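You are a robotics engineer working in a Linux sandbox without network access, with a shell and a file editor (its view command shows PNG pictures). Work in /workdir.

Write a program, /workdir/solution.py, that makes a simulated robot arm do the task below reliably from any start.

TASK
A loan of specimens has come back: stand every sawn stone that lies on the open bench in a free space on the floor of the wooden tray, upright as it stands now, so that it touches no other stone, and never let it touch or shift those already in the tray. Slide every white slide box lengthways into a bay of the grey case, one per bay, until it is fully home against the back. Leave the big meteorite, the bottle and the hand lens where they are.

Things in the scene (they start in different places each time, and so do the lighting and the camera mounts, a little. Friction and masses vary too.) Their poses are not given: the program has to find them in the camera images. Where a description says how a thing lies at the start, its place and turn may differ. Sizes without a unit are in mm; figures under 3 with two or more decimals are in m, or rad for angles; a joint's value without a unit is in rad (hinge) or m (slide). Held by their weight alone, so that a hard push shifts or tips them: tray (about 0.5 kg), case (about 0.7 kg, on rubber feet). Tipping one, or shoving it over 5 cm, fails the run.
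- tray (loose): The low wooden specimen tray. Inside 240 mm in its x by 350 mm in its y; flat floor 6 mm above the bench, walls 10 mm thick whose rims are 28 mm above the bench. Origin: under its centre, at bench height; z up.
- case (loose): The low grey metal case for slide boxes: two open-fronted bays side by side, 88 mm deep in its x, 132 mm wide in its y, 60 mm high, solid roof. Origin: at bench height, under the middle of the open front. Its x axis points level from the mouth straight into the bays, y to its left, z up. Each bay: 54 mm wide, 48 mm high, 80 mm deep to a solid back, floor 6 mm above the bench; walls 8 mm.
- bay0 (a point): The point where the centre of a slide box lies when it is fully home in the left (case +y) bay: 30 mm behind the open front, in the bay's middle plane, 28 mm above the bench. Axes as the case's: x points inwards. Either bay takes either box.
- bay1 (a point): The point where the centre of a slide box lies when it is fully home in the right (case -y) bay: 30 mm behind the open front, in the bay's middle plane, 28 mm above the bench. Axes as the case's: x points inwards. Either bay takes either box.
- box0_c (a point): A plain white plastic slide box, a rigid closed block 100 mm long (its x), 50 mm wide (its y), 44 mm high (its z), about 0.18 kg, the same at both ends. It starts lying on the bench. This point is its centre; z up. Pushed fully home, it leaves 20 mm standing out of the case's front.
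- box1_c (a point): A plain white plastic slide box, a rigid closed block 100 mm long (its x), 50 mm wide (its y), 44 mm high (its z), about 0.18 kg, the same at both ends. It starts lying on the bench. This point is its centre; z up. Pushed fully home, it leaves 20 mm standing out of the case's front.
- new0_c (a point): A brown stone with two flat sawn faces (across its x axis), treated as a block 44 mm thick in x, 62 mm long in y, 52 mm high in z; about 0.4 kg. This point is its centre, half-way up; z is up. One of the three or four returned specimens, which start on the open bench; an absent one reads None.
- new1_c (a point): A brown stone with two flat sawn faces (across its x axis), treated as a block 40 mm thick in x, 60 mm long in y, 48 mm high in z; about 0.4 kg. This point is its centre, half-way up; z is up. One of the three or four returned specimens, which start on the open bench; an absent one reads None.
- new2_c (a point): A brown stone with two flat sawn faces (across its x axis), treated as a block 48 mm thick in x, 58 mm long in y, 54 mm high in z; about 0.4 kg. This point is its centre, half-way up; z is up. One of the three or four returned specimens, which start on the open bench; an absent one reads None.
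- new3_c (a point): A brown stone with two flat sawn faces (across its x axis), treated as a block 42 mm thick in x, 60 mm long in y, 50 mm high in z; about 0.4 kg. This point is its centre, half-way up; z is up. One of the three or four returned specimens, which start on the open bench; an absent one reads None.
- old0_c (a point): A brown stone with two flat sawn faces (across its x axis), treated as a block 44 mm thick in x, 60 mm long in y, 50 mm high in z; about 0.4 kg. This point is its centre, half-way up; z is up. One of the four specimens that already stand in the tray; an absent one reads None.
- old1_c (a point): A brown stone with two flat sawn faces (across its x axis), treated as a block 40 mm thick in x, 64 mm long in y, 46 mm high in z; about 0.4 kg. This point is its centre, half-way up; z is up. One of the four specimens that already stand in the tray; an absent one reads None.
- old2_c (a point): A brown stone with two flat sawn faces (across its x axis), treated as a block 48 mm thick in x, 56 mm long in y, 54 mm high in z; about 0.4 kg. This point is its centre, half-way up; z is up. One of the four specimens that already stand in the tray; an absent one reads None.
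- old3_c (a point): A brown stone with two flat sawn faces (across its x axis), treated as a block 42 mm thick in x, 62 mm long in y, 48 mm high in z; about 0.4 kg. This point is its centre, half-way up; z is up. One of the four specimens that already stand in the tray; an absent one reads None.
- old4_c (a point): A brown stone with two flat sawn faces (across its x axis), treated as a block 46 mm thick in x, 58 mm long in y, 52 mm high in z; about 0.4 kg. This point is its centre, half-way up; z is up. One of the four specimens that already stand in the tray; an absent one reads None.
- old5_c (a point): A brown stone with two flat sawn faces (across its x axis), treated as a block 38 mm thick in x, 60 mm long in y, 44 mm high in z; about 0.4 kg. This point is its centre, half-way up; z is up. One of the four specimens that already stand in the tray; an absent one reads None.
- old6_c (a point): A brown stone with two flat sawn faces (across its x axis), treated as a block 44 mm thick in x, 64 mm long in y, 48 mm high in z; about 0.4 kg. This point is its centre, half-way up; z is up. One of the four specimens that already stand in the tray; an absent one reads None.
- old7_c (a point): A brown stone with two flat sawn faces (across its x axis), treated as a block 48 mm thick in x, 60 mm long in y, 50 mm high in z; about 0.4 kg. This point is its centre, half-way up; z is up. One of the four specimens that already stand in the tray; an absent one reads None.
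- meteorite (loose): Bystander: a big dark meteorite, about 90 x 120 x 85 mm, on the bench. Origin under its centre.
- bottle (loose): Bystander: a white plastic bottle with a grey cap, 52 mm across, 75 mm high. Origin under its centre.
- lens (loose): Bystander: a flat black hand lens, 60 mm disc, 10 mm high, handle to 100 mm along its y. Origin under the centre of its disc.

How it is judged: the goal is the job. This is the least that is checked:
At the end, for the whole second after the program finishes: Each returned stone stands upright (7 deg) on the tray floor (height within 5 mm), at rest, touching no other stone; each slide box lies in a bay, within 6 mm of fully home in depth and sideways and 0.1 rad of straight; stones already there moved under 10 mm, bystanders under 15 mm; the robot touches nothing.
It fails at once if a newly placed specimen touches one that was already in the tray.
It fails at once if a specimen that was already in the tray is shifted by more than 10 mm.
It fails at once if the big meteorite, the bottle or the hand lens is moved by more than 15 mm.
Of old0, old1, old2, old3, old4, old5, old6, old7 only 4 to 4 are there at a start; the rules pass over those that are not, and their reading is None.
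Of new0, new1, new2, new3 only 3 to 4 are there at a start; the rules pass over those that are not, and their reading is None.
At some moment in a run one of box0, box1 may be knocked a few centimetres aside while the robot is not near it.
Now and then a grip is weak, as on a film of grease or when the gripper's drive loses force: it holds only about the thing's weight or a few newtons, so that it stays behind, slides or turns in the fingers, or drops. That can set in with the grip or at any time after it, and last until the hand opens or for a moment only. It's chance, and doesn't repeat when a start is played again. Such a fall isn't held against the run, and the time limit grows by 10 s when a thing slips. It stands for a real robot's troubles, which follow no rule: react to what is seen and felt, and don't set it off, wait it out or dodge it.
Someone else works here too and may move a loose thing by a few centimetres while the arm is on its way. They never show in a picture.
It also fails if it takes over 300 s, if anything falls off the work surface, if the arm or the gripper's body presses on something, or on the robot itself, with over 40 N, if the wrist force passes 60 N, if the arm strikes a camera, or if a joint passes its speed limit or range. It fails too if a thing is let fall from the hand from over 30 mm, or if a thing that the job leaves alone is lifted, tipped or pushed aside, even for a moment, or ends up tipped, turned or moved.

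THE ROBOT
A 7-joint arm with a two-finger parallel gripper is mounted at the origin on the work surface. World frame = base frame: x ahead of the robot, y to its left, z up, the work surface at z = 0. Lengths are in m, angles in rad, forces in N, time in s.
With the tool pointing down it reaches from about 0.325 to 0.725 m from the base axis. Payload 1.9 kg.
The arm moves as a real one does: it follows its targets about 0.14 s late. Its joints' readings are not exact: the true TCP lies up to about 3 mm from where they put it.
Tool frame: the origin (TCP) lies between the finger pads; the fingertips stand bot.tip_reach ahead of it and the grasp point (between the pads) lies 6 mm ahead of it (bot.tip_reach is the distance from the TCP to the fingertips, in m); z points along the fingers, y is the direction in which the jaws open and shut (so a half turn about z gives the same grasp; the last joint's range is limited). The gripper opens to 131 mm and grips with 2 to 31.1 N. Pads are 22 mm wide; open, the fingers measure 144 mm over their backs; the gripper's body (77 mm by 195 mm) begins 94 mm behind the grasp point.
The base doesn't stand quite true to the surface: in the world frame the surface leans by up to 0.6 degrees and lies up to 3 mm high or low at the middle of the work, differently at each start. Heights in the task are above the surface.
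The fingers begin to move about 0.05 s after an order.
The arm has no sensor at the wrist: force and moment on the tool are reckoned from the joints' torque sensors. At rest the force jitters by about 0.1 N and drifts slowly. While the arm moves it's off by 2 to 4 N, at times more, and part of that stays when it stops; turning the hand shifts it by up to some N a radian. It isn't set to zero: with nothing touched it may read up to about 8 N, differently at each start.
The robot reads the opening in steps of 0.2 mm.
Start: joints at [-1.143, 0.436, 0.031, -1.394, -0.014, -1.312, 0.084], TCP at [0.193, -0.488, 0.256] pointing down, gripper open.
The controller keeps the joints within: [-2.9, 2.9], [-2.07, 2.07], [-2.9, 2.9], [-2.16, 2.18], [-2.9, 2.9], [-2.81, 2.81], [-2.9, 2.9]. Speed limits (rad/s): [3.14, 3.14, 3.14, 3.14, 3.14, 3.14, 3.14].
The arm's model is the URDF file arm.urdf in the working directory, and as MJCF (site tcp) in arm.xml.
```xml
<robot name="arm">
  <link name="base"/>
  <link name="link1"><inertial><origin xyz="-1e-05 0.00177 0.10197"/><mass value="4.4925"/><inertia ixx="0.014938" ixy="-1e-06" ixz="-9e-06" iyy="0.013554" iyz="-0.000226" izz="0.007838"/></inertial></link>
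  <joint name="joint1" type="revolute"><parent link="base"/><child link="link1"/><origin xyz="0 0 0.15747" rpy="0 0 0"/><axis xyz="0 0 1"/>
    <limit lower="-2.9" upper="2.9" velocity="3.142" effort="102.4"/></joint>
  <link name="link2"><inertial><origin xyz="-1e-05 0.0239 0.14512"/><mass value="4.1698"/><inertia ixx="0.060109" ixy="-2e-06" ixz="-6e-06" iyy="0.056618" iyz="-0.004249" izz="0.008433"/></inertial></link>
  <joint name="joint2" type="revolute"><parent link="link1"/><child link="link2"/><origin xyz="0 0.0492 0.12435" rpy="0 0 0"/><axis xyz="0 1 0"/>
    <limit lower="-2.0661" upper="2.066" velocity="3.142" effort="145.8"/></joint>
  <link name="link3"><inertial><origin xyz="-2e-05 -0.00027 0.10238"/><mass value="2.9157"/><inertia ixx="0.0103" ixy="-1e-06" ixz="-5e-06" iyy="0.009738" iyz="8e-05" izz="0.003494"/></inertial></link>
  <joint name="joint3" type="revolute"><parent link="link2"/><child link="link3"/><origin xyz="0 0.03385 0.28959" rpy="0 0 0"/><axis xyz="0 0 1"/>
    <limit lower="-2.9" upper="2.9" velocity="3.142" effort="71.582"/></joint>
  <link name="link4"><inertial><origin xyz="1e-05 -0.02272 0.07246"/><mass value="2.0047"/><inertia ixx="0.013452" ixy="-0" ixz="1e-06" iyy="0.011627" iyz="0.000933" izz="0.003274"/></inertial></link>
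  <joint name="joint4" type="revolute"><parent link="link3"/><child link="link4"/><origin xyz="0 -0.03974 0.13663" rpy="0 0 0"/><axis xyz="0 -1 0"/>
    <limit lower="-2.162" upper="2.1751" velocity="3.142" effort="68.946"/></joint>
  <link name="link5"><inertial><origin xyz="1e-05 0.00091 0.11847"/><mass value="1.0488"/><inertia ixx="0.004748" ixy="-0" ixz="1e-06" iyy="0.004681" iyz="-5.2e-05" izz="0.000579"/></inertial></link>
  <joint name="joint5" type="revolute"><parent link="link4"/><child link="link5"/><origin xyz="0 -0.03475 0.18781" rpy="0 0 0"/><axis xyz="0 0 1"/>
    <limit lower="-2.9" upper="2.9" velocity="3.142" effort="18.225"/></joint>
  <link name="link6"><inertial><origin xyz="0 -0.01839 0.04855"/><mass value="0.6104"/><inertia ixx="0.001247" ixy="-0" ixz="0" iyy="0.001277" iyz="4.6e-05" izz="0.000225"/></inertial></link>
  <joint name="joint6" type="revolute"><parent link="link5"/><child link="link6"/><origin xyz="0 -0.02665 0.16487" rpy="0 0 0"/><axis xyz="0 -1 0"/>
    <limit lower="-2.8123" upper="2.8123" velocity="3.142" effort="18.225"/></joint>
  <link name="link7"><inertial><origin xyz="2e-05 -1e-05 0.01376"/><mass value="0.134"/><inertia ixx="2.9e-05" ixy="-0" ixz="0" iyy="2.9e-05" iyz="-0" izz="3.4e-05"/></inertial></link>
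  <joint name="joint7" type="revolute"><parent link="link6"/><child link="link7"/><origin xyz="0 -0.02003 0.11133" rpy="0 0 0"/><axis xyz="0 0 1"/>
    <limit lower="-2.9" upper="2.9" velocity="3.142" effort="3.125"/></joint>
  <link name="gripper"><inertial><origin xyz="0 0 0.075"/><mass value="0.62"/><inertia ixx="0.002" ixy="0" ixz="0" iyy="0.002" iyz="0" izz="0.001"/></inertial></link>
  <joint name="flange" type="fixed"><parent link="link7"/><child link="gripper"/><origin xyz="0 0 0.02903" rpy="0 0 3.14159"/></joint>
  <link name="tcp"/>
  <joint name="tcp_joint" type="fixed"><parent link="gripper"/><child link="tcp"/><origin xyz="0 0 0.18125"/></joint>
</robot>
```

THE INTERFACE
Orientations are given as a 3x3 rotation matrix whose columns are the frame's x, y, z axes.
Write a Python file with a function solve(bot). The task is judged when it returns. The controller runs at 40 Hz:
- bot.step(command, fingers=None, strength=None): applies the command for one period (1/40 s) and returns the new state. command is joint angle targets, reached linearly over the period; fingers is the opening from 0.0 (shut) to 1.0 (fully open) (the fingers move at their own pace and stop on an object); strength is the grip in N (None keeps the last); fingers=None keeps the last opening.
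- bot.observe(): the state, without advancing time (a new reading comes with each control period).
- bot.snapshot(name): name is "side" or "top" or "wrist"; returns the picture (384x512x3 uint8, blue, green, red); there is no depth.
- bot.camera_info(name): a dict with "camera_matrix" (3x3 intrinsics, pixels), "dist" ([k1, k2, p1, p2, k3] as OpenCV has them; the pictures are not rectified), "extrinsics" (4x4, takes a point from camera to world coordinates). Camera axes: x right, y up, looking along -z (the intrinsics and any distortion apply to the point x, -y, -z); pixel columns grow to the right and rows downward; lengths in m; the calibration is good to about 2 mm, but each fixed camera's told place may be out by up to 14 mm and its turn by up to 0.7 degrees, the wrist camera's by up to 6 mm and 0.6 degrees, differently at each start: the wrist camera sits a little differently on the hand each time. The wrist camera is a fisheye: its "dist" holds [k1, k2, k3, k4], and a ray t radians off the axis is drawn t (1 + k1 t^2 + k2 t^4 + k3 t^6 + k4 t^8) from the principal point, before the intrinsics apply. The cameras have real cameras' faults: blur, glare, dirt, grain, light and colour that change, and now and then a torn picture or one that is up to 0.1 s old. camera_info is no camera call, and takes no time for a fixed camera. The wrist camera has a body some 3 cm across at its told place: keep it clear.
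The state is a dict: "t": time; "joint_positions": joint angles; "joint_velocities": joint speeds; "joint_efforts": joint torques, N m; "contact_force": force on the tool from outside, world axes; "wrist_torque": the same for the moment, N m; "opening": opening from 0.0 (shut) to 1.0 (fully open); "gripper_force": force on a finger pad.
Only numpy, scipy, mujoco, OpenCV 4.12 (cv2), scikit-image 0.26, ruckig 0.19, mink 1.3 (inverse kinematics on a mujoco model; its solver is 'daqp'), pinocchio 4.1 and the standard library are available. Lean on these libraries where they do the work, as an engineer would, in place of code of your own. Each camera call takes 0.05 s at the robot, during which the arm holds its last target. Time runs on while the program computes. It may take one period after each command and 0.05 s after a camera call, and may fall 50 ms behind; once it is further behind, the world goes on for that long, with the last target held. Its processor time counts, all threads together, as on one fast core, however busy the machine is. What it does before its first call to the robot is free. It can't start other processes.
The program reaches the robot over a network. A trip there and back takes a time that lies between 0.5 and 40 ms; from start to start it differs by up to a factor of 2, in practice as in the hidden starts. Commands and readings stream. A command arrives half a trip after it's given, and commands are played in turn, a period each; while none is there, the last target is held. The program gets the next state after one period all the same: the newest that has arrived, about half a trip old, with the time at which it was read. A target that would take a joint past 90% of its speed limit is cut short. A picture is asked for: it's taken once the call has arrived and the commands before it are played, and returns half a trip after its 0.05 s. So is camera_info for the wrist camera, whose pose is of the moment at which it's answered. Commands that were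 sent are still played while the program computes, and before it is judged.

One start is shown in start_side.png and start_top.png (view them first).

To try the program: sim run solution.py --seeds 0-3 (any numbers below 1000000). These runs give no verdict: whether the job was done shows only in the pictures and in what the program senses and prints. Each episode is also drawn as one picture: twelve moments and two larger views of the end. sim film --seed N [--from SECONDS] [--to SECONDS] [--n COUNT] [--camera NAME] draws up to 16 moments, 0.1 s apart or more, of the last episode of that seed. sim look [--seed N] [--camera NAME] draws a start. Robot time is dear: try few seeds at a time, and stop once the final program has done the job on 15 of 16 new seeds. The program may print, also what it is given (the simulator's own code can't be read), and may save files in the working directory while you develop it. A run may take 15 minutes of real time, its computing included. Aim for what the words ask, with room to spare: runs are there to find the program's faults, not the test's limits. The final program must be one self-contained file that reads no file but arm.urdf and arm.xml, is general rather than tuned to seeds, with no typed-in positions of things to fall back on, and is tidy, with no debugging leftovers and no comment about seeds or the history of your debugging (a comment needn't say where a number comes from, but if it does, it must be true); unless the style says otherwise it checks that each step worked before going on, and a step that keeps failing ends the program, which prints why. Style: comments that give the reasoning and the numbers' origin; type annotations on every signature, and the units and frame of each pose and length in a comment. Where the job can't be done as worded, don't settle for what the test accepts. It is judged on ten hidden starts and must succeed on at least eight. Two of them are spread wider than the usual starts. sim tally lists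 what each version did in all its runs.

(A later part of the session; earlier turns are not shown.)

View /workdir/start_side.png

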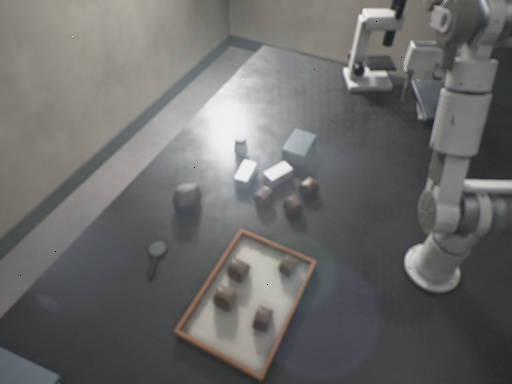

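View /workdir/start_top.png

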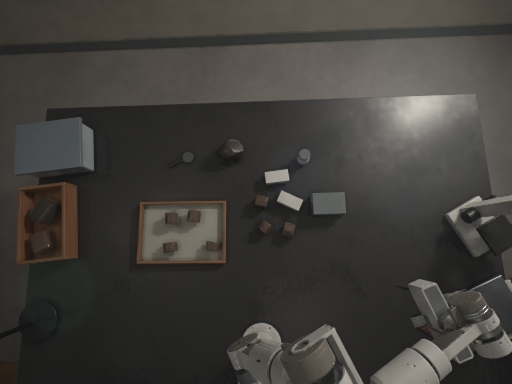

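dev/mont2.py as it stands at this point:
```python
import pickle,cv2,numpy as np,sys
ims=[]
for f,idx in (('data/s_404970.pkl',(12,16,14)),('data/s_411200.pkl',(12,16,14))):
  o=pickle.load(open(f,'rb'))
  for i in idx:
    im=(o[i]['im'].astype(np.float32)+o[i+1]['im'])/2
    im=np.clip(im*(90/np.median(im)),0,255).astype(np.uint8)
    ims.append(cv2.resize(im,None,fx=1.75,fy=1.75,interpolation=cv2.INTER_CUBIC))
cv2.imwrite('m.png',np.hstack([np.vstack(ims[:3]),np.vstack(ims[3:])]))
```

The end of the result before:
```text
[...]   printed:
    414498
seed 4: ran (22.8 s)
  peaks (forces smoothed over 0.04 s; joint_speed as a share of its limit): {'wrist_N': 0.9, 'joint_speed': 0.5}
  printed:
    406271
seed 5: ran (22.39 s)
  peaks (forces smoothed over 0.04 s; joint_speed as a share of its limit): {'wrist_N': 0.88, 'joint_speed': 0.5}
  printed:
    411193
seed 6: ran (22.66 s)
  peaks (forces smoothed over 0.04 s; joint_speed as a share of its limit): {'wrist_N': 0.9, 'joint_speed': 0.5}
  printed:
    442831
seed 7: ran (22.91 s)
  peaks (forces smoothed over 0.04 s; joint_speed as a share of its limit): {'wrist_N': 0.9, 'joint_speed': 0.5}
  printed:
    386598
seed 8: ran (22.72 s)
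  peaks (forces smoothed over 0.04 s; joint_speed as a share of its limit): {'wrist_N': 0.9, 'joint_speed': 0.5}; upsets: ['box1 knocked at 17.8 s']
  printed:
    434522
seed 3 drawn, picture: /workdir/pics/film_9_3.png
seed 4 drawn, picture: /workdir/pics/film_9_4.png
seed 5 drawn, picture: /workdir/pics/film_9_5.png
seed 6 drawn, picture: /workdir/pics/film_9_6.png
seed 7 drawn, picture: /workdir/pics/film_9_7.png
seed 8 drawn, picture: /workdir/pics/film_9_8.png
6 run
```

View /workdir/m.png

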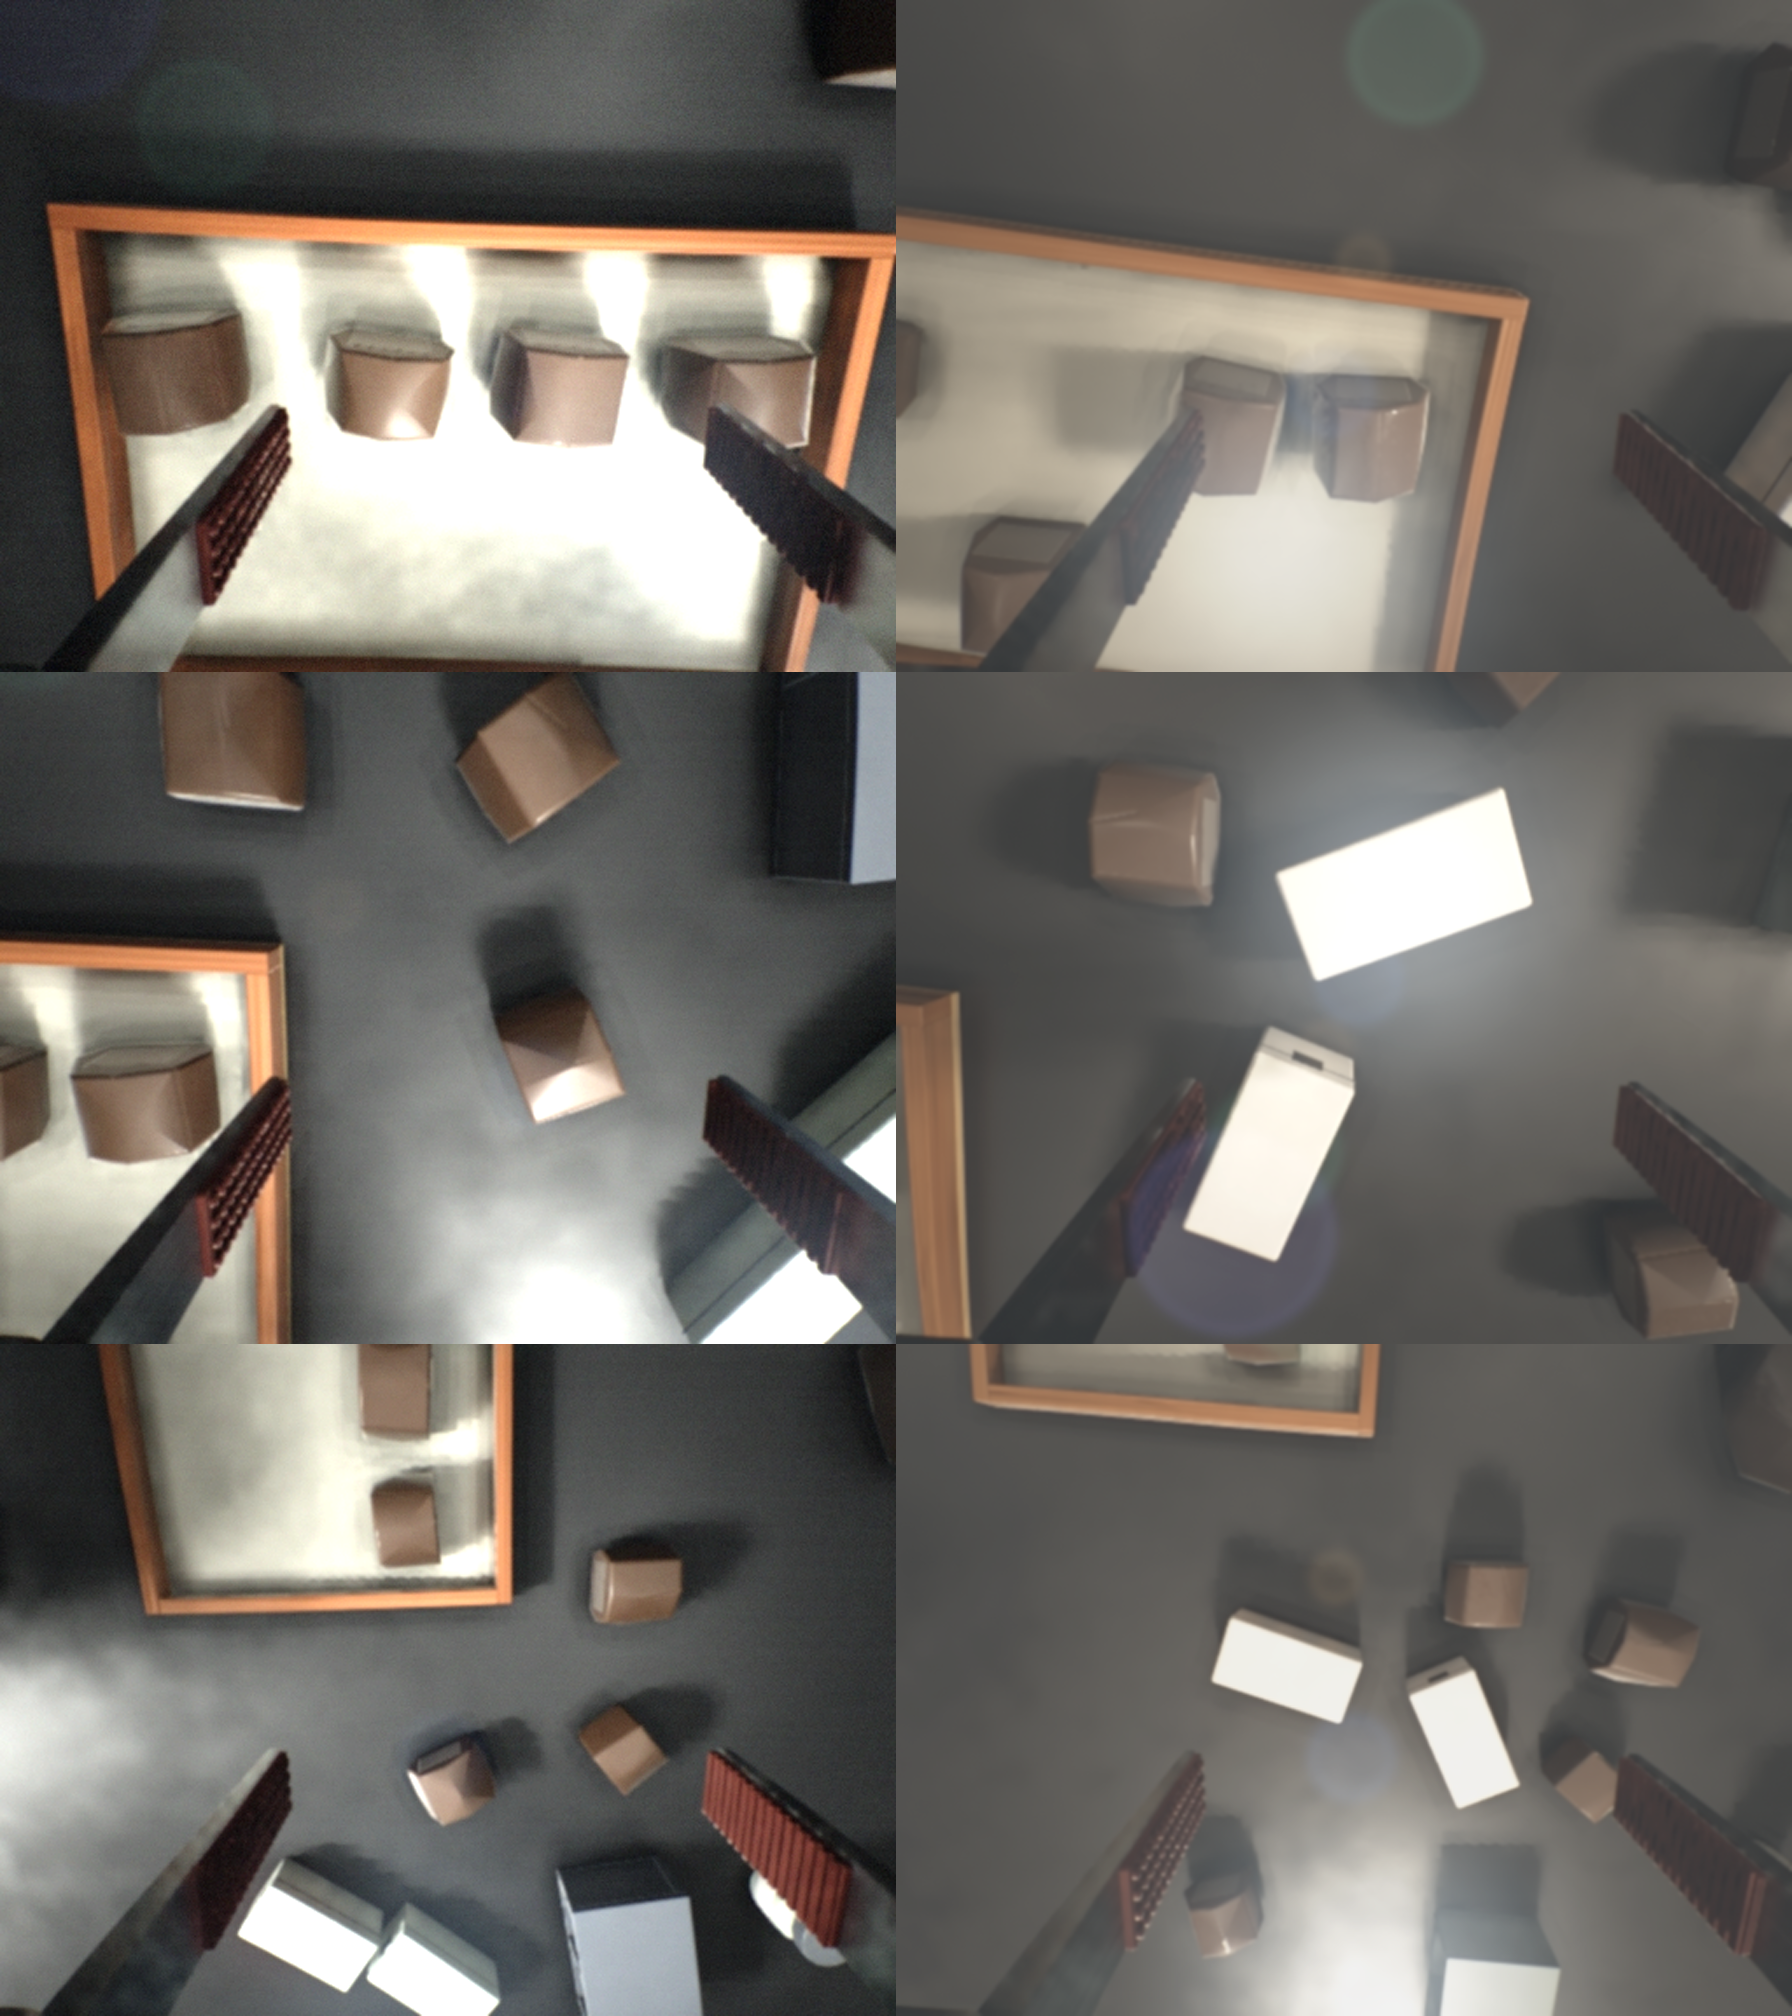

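```bash
cd /workdir; cat > dev/mont2.py <<'E'
import pickle,cv2,numpy as np,sys
rows=[]
for f in (414498,406271,411193,442831,386598,434522):
  o=pickle.load(open(f'data/s_{f}.pkl','rb'));ims=[]
  for i in (6,8,16,20):
    im=o[i]['im'].astype(np.float32);md=np.median(im)
    im=np.clip(im*(75/md),0,255).astype(np.uint8)
    cv2.putText(im,str(md),(5,20),0,.6,(0,255,0));ims.append(im)
  rows.append(np.hstack(ims))
cv2.imwrite('m.png',np.vstack(rows[:3]));cv2.imwrite('m2.png',np.vstack(rows[3:]))
E
python dev/mont2.py
```

View /workdir/m.png

View /workdir/m2.png

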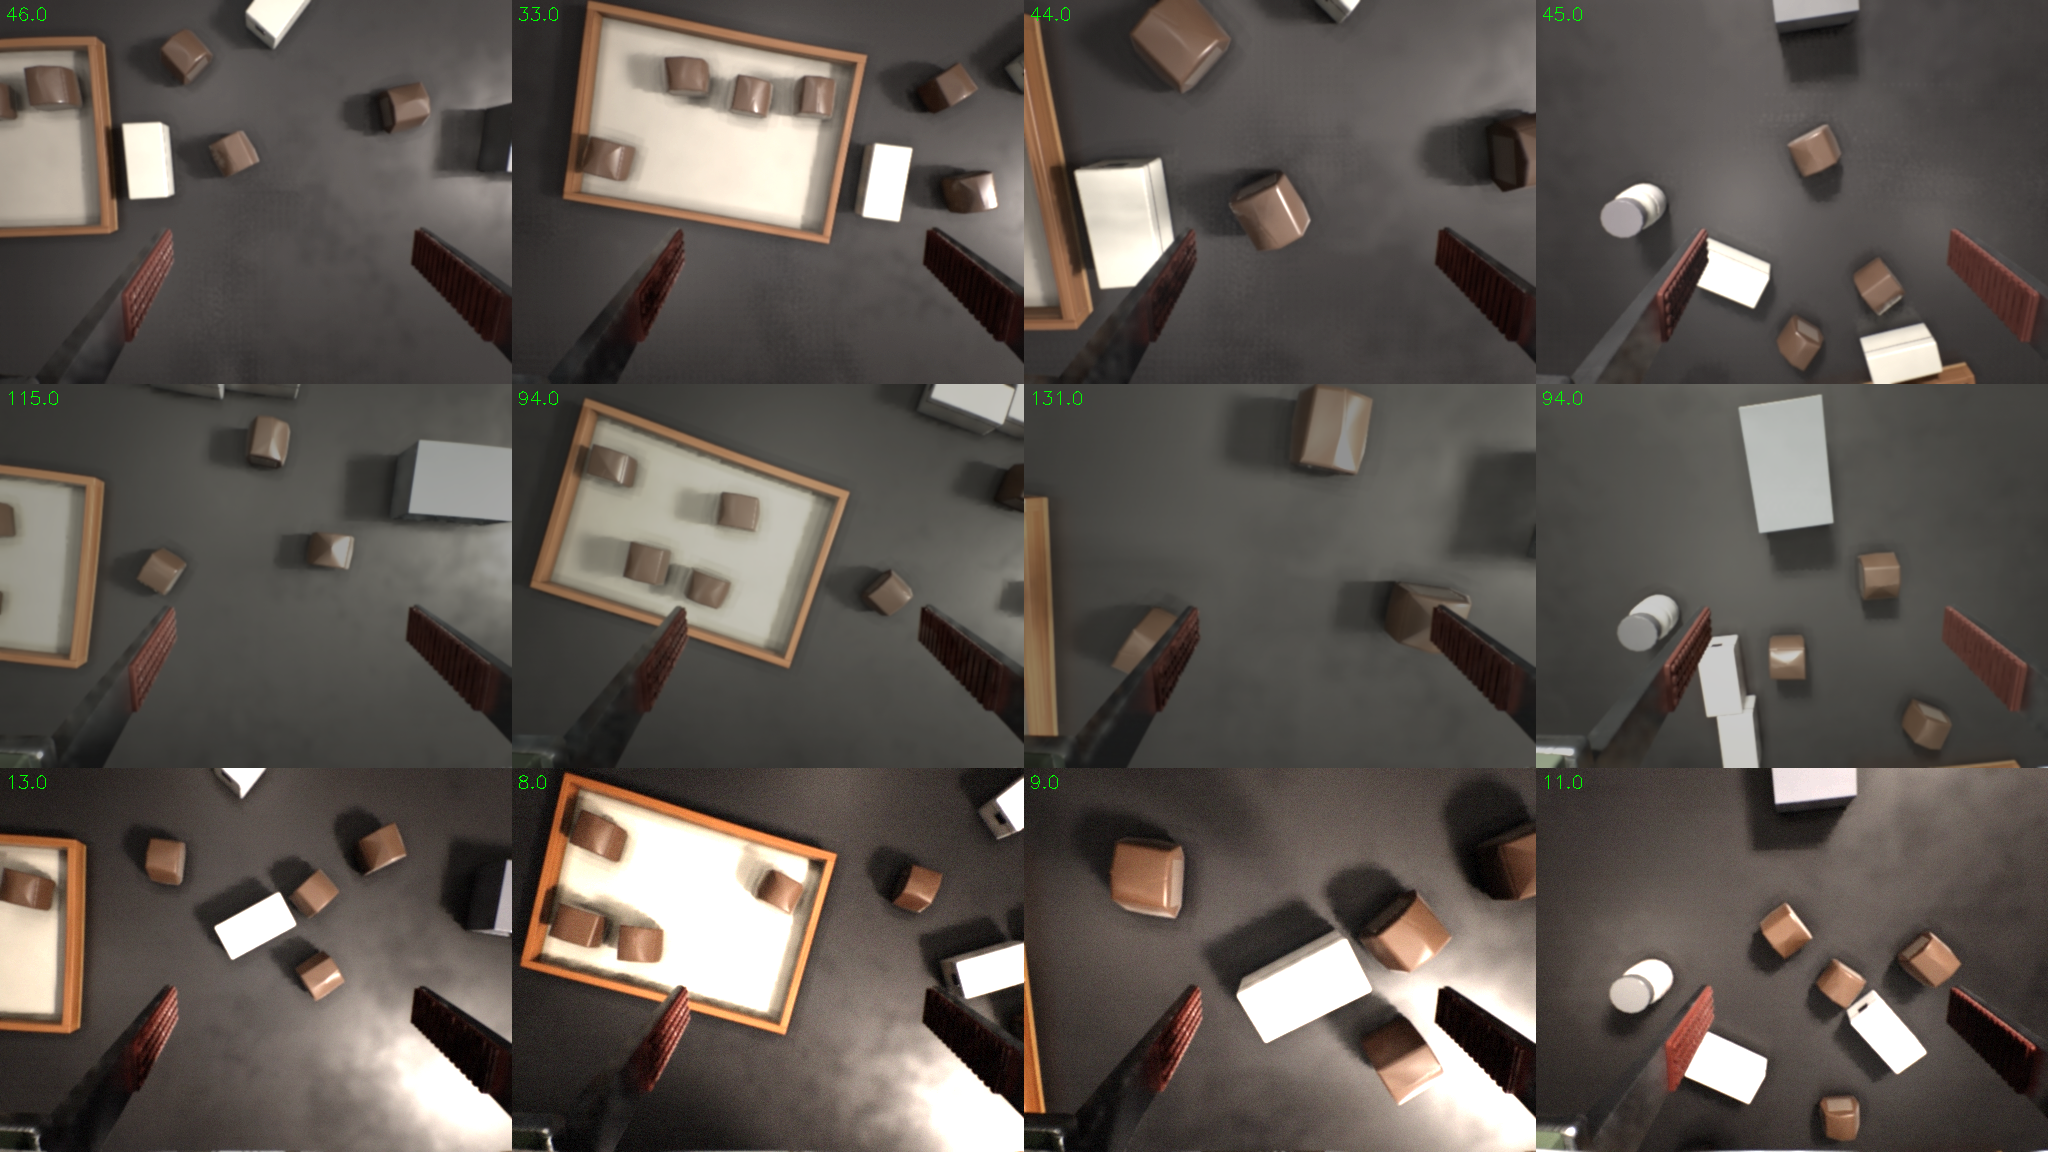

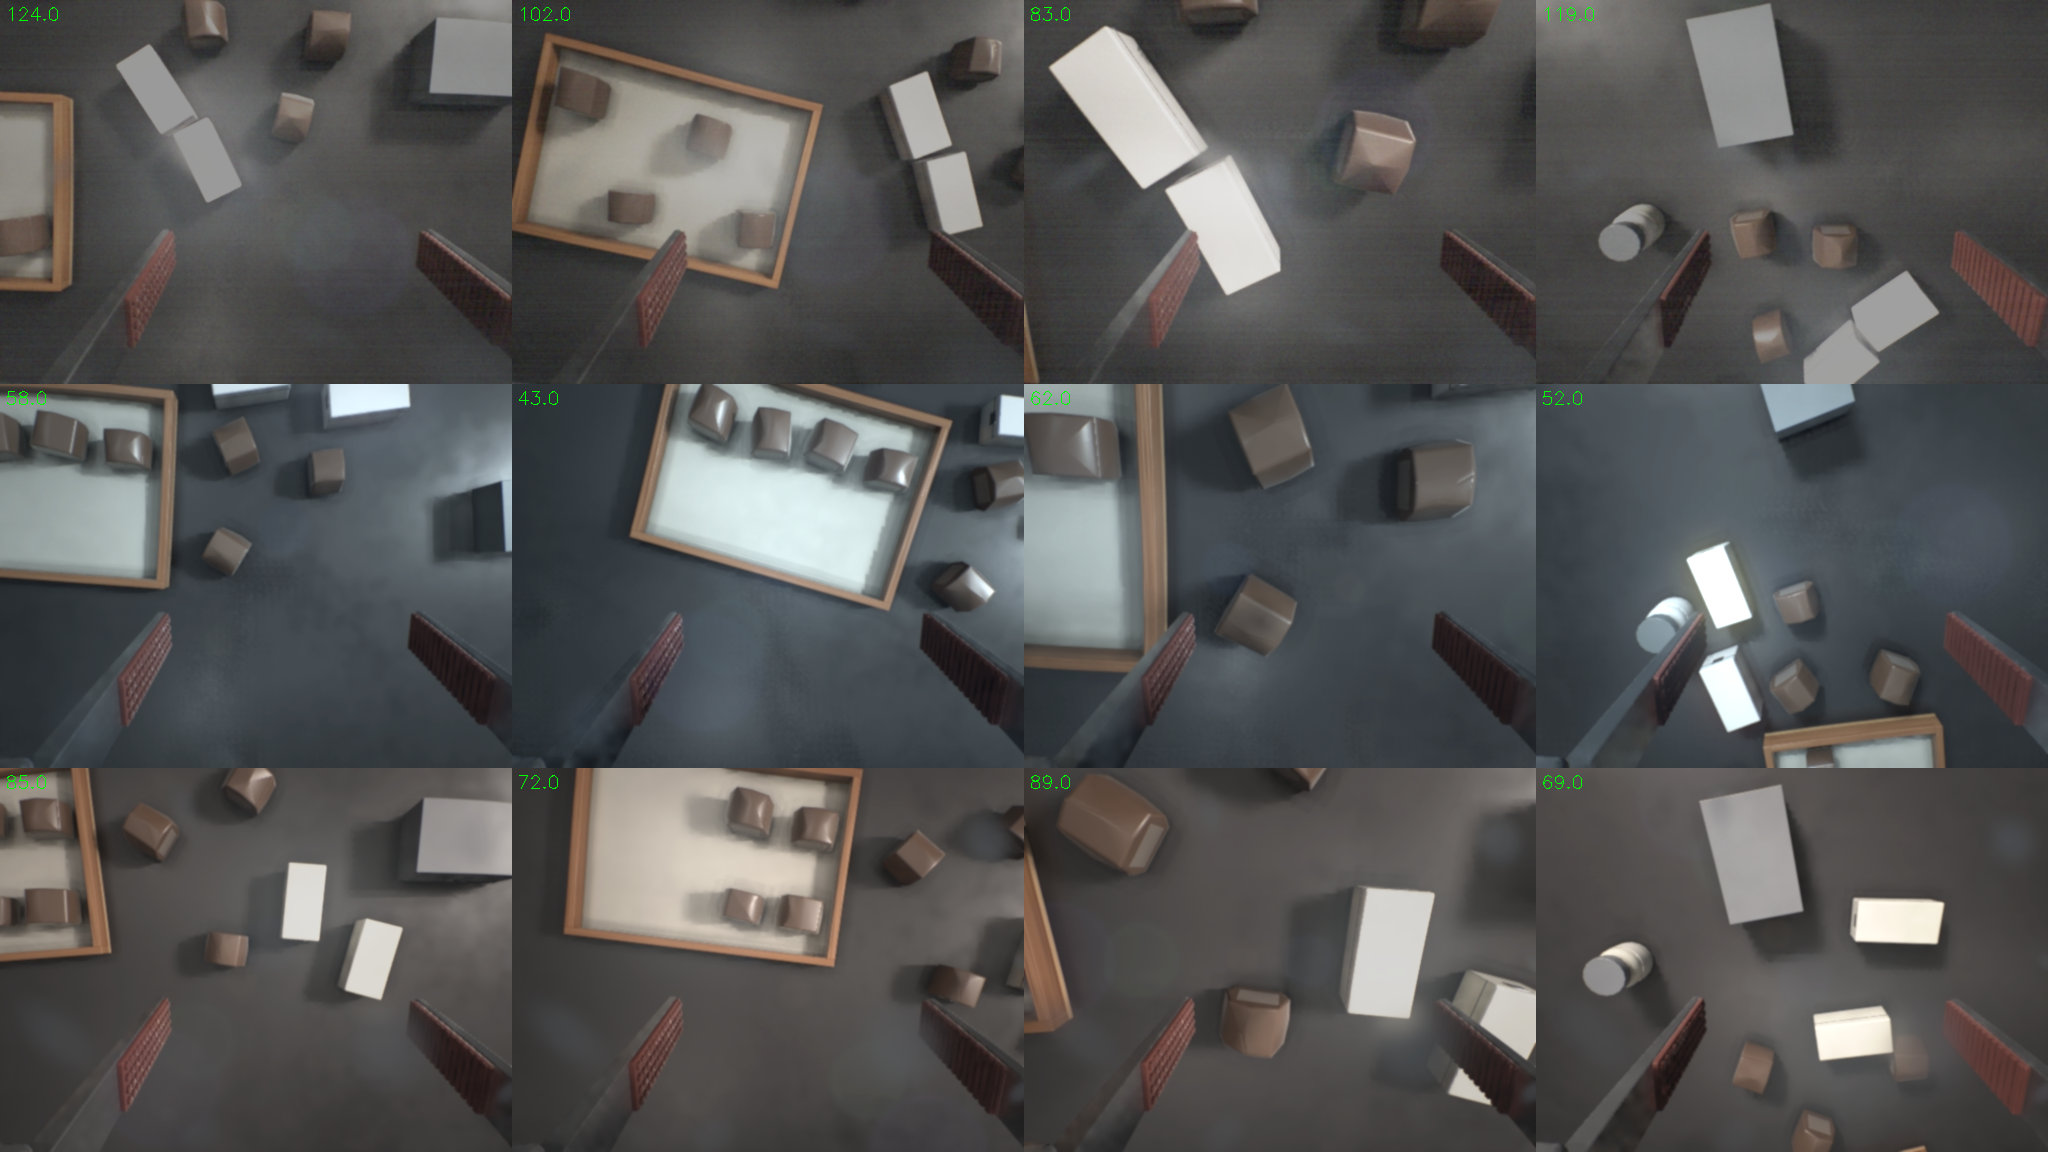

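```bash
cd /workdir; cat > dev/a1.py <<'E'
import pickle,cv2,numpy as np,mujoco
np.set_printoptions(precision=4,suppress=True,linewidth=150)
m=mujoco.MjModel.from_xml_path('arm.xml');d=mujoco.MjData(m)
def fk(q):
    d.qpos[:]=q;mujoco.mj_kinematics(m,d);T=np.eye(4);T[:3,:3]=d.site_xmat[0].reshape(3,3);T[:3,3]=d.site_xpos[0];return T
rows=[]
for f in (404970,411200,414498,406271,411193,442831,386598,434522):
  o=pickle.load(open(f'data/s_{f}.pkl','rb'))
  print(f,o[4]['info']['dist'],o[4]['info']['camera_matrix'][[0,1,0,1],[0,1,2,2]])
  M=np.array([np.linalg.inv(fk(v['s']['joint_positions']))@v['info']['extrinsics'] for v in o[4:]])
  print(M[:,:3,3].mean(0),M[:,:3,3].std(0),M[0,:3,2])
  print([round(float(np.abs(o[i]['im'].astype(float)-o[i+1]['im']).mean()),1) for i in range(4,22,2)], [round(o[i]['im'].mean()/o[i+1]['im'].mean(),2) for i in range(4,22,2)])
  ims=[]
  for i in (6,8,10,14,16):
    im=cv2.GaussianBlur((o[i]['im'].astype(np.float32)+o[i+1]['im'])/2,(0,0),1)
    L=np.log(im+2);red=L[...,2]-L[...,1]
    red-=np.median(red)
    ims.append(cv2.resize(np.clip(60+red*500,0,255).astype(np.uint8),None,fx=.75,fy=.75))
  rows.append(np.hstack(ims))
cv2.imwrite('m.png',np.vstack(rows))
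E
python dev/a1.py
```

View /workdir/m.png

```text
404970 [ 0.37    1.0895 -2.0858  0.9109] [338.72   339.5733 255.5    191.5   ]
[ 0.08   -0.0181 -0.1616] [0. 0. 0.] [ 0.2656 -0.0004 -0.9641]
[2.3, 4.2, 0.7, 0.6, 0.6, 0.9, 1.0, 1.7, 2.9] [np.float64(0.87), np.float64(1.33), np.float64(1.03), np.float64(1.02), np.float64(1.02), np.float64(1.04), np.float64(1.05), np.float64(0.9), np.float64(1.18)]
411200 [ 0.37    1.0895 -2.0858  0.9109] [338.72   339.5733 255.5    191.5   ]
[ 0.08   -0.0181 -0.1616] [0. 0. 0.] [ 0.2656 -0.0004 -0.9641]
[4.7, 0.2, 8.3, 0.3, 0.3, 0.3, 0.2, 1.9, 0.2] [np.float64(1.04), np.float64(1.0), np.float64(1.09), np.float64(1.0), np.float64(1.0), np.float64(1.0), np.float64(1.0), np.float64(1.02), np.float64(1.0)]
414498 [ 0.37    1.0895 -2.0858  0.9109] [338.72   339.5733 255.5    191.5   ]
[ 0.08   -0.0181 -0.1616] [0. 0. 0.] [ 0.2656 -0.0004 -0.9641]
[0.3, 7.6, 1.5, 2.1, 1.4, 0.7, 4.9, 0.7, 0.7] [np.float64(1.0), np.float64(0.87), np.float64(0.97), np.float64(1.05), np.float64(1.03), np.float64(0.99), np.float64(0.91), np.float64(1.0), np.float64(1.01)]
406271 [ 0.37    1.0895 -2.0858  0.9109] [338.72   339.5733 255.5    191.5   ]
[ 0.08   -0.0181 -0.1616] [0. 0. 0.] [ 0.2656 -0.0004 -0.9641]
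[7.2, 0.4, 0.4, 1.8, 20.9, 5.5, 0.5, 3.8, 0.3] [np.float64(0.94), np.float64(1.0), np.float64(1.0), np.float64(0.98), np.float64(0.82), np.float64(1.05), np.float64(1.0), np.float64(0.97), np.float64(1.0)]
411193 [ 0.37    1.0895 -2.0858  0.9109] [338.72   339.5733 255.5    191.5   ]
[ 0.08   -0.0181 -0.1616] [0. 0. 0.] [ 0.2656 -0.0004 -0.9641]
[0.8, 6.5, 0.5, 0.8, 0.8, 3.6, 4.6, 0.8, 0.8] [np.float64(1.04), np.float64(0.71), np.float64(1.0), np.float64(0.95), np.float64(1.05), np.float64(0.81), np.float64(0.74), np.float64(0.97), np.float64(0.96)]
442831 [ 0.37    1.0895 -2.0858  0.9109] [338.72   339.5733 255.5    191.5   ]
[ 0.08   -0.0181 -0.1616] [0. 0. 0.] [ 0.2656 -0.0004 -0.9641]
[8.5, 10.6, 6.3, 10.8, 29.7, 7.5, 4.1, 5.1, 8.6] [np.float64(1.01), np.float64(1.08), np.float64(0.96), np.float64(0.91), np.float64(0.79), np.float64(0.92), np.float64(1.03), np.float64(0.99), np.float64(1.07)]
386598 [ 0.37    1.0895 -2.0858  0.9109] [338.72   339.5733 255.5    191.5   ]
[ 0.08   -0.0181 -0.1616] [0. 0. 0.] [ 0.2656 -0.0004 -0.9641]
[4.0, 0.9, 7.6, 17.8, 0.7, 4.4, 0.8, 5.9, 3.6] [np.float64(0.94), np.float64(1.01), np.float64(1.16), np.float64(1.34), np.float64(1.0), np.float64(1.07), np.float64(1.0), np.float64(0.91), np.float64(0.94)]
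434522 [ 0.37    1.0895 -2.0858  0.9109] [338.72   339.5733 255.5    191.5   ]
[ 0.08   -0.0181 -0.1616] [0. 0. 0.] [ 0.2656 -0.0004 -0.9641]
[1.8, 4.7, 1.1, 3.8, 6.9, 6.1, 13.9, 21.2, 8.5] [np.float64(0.98), np.float64(0.95), np.float64(1.0), np.float64(1.05), np.float64(1.09), np.float64(1.07), np.float64(1.16), np.float64(1.29), np.float64(0.9)]
```

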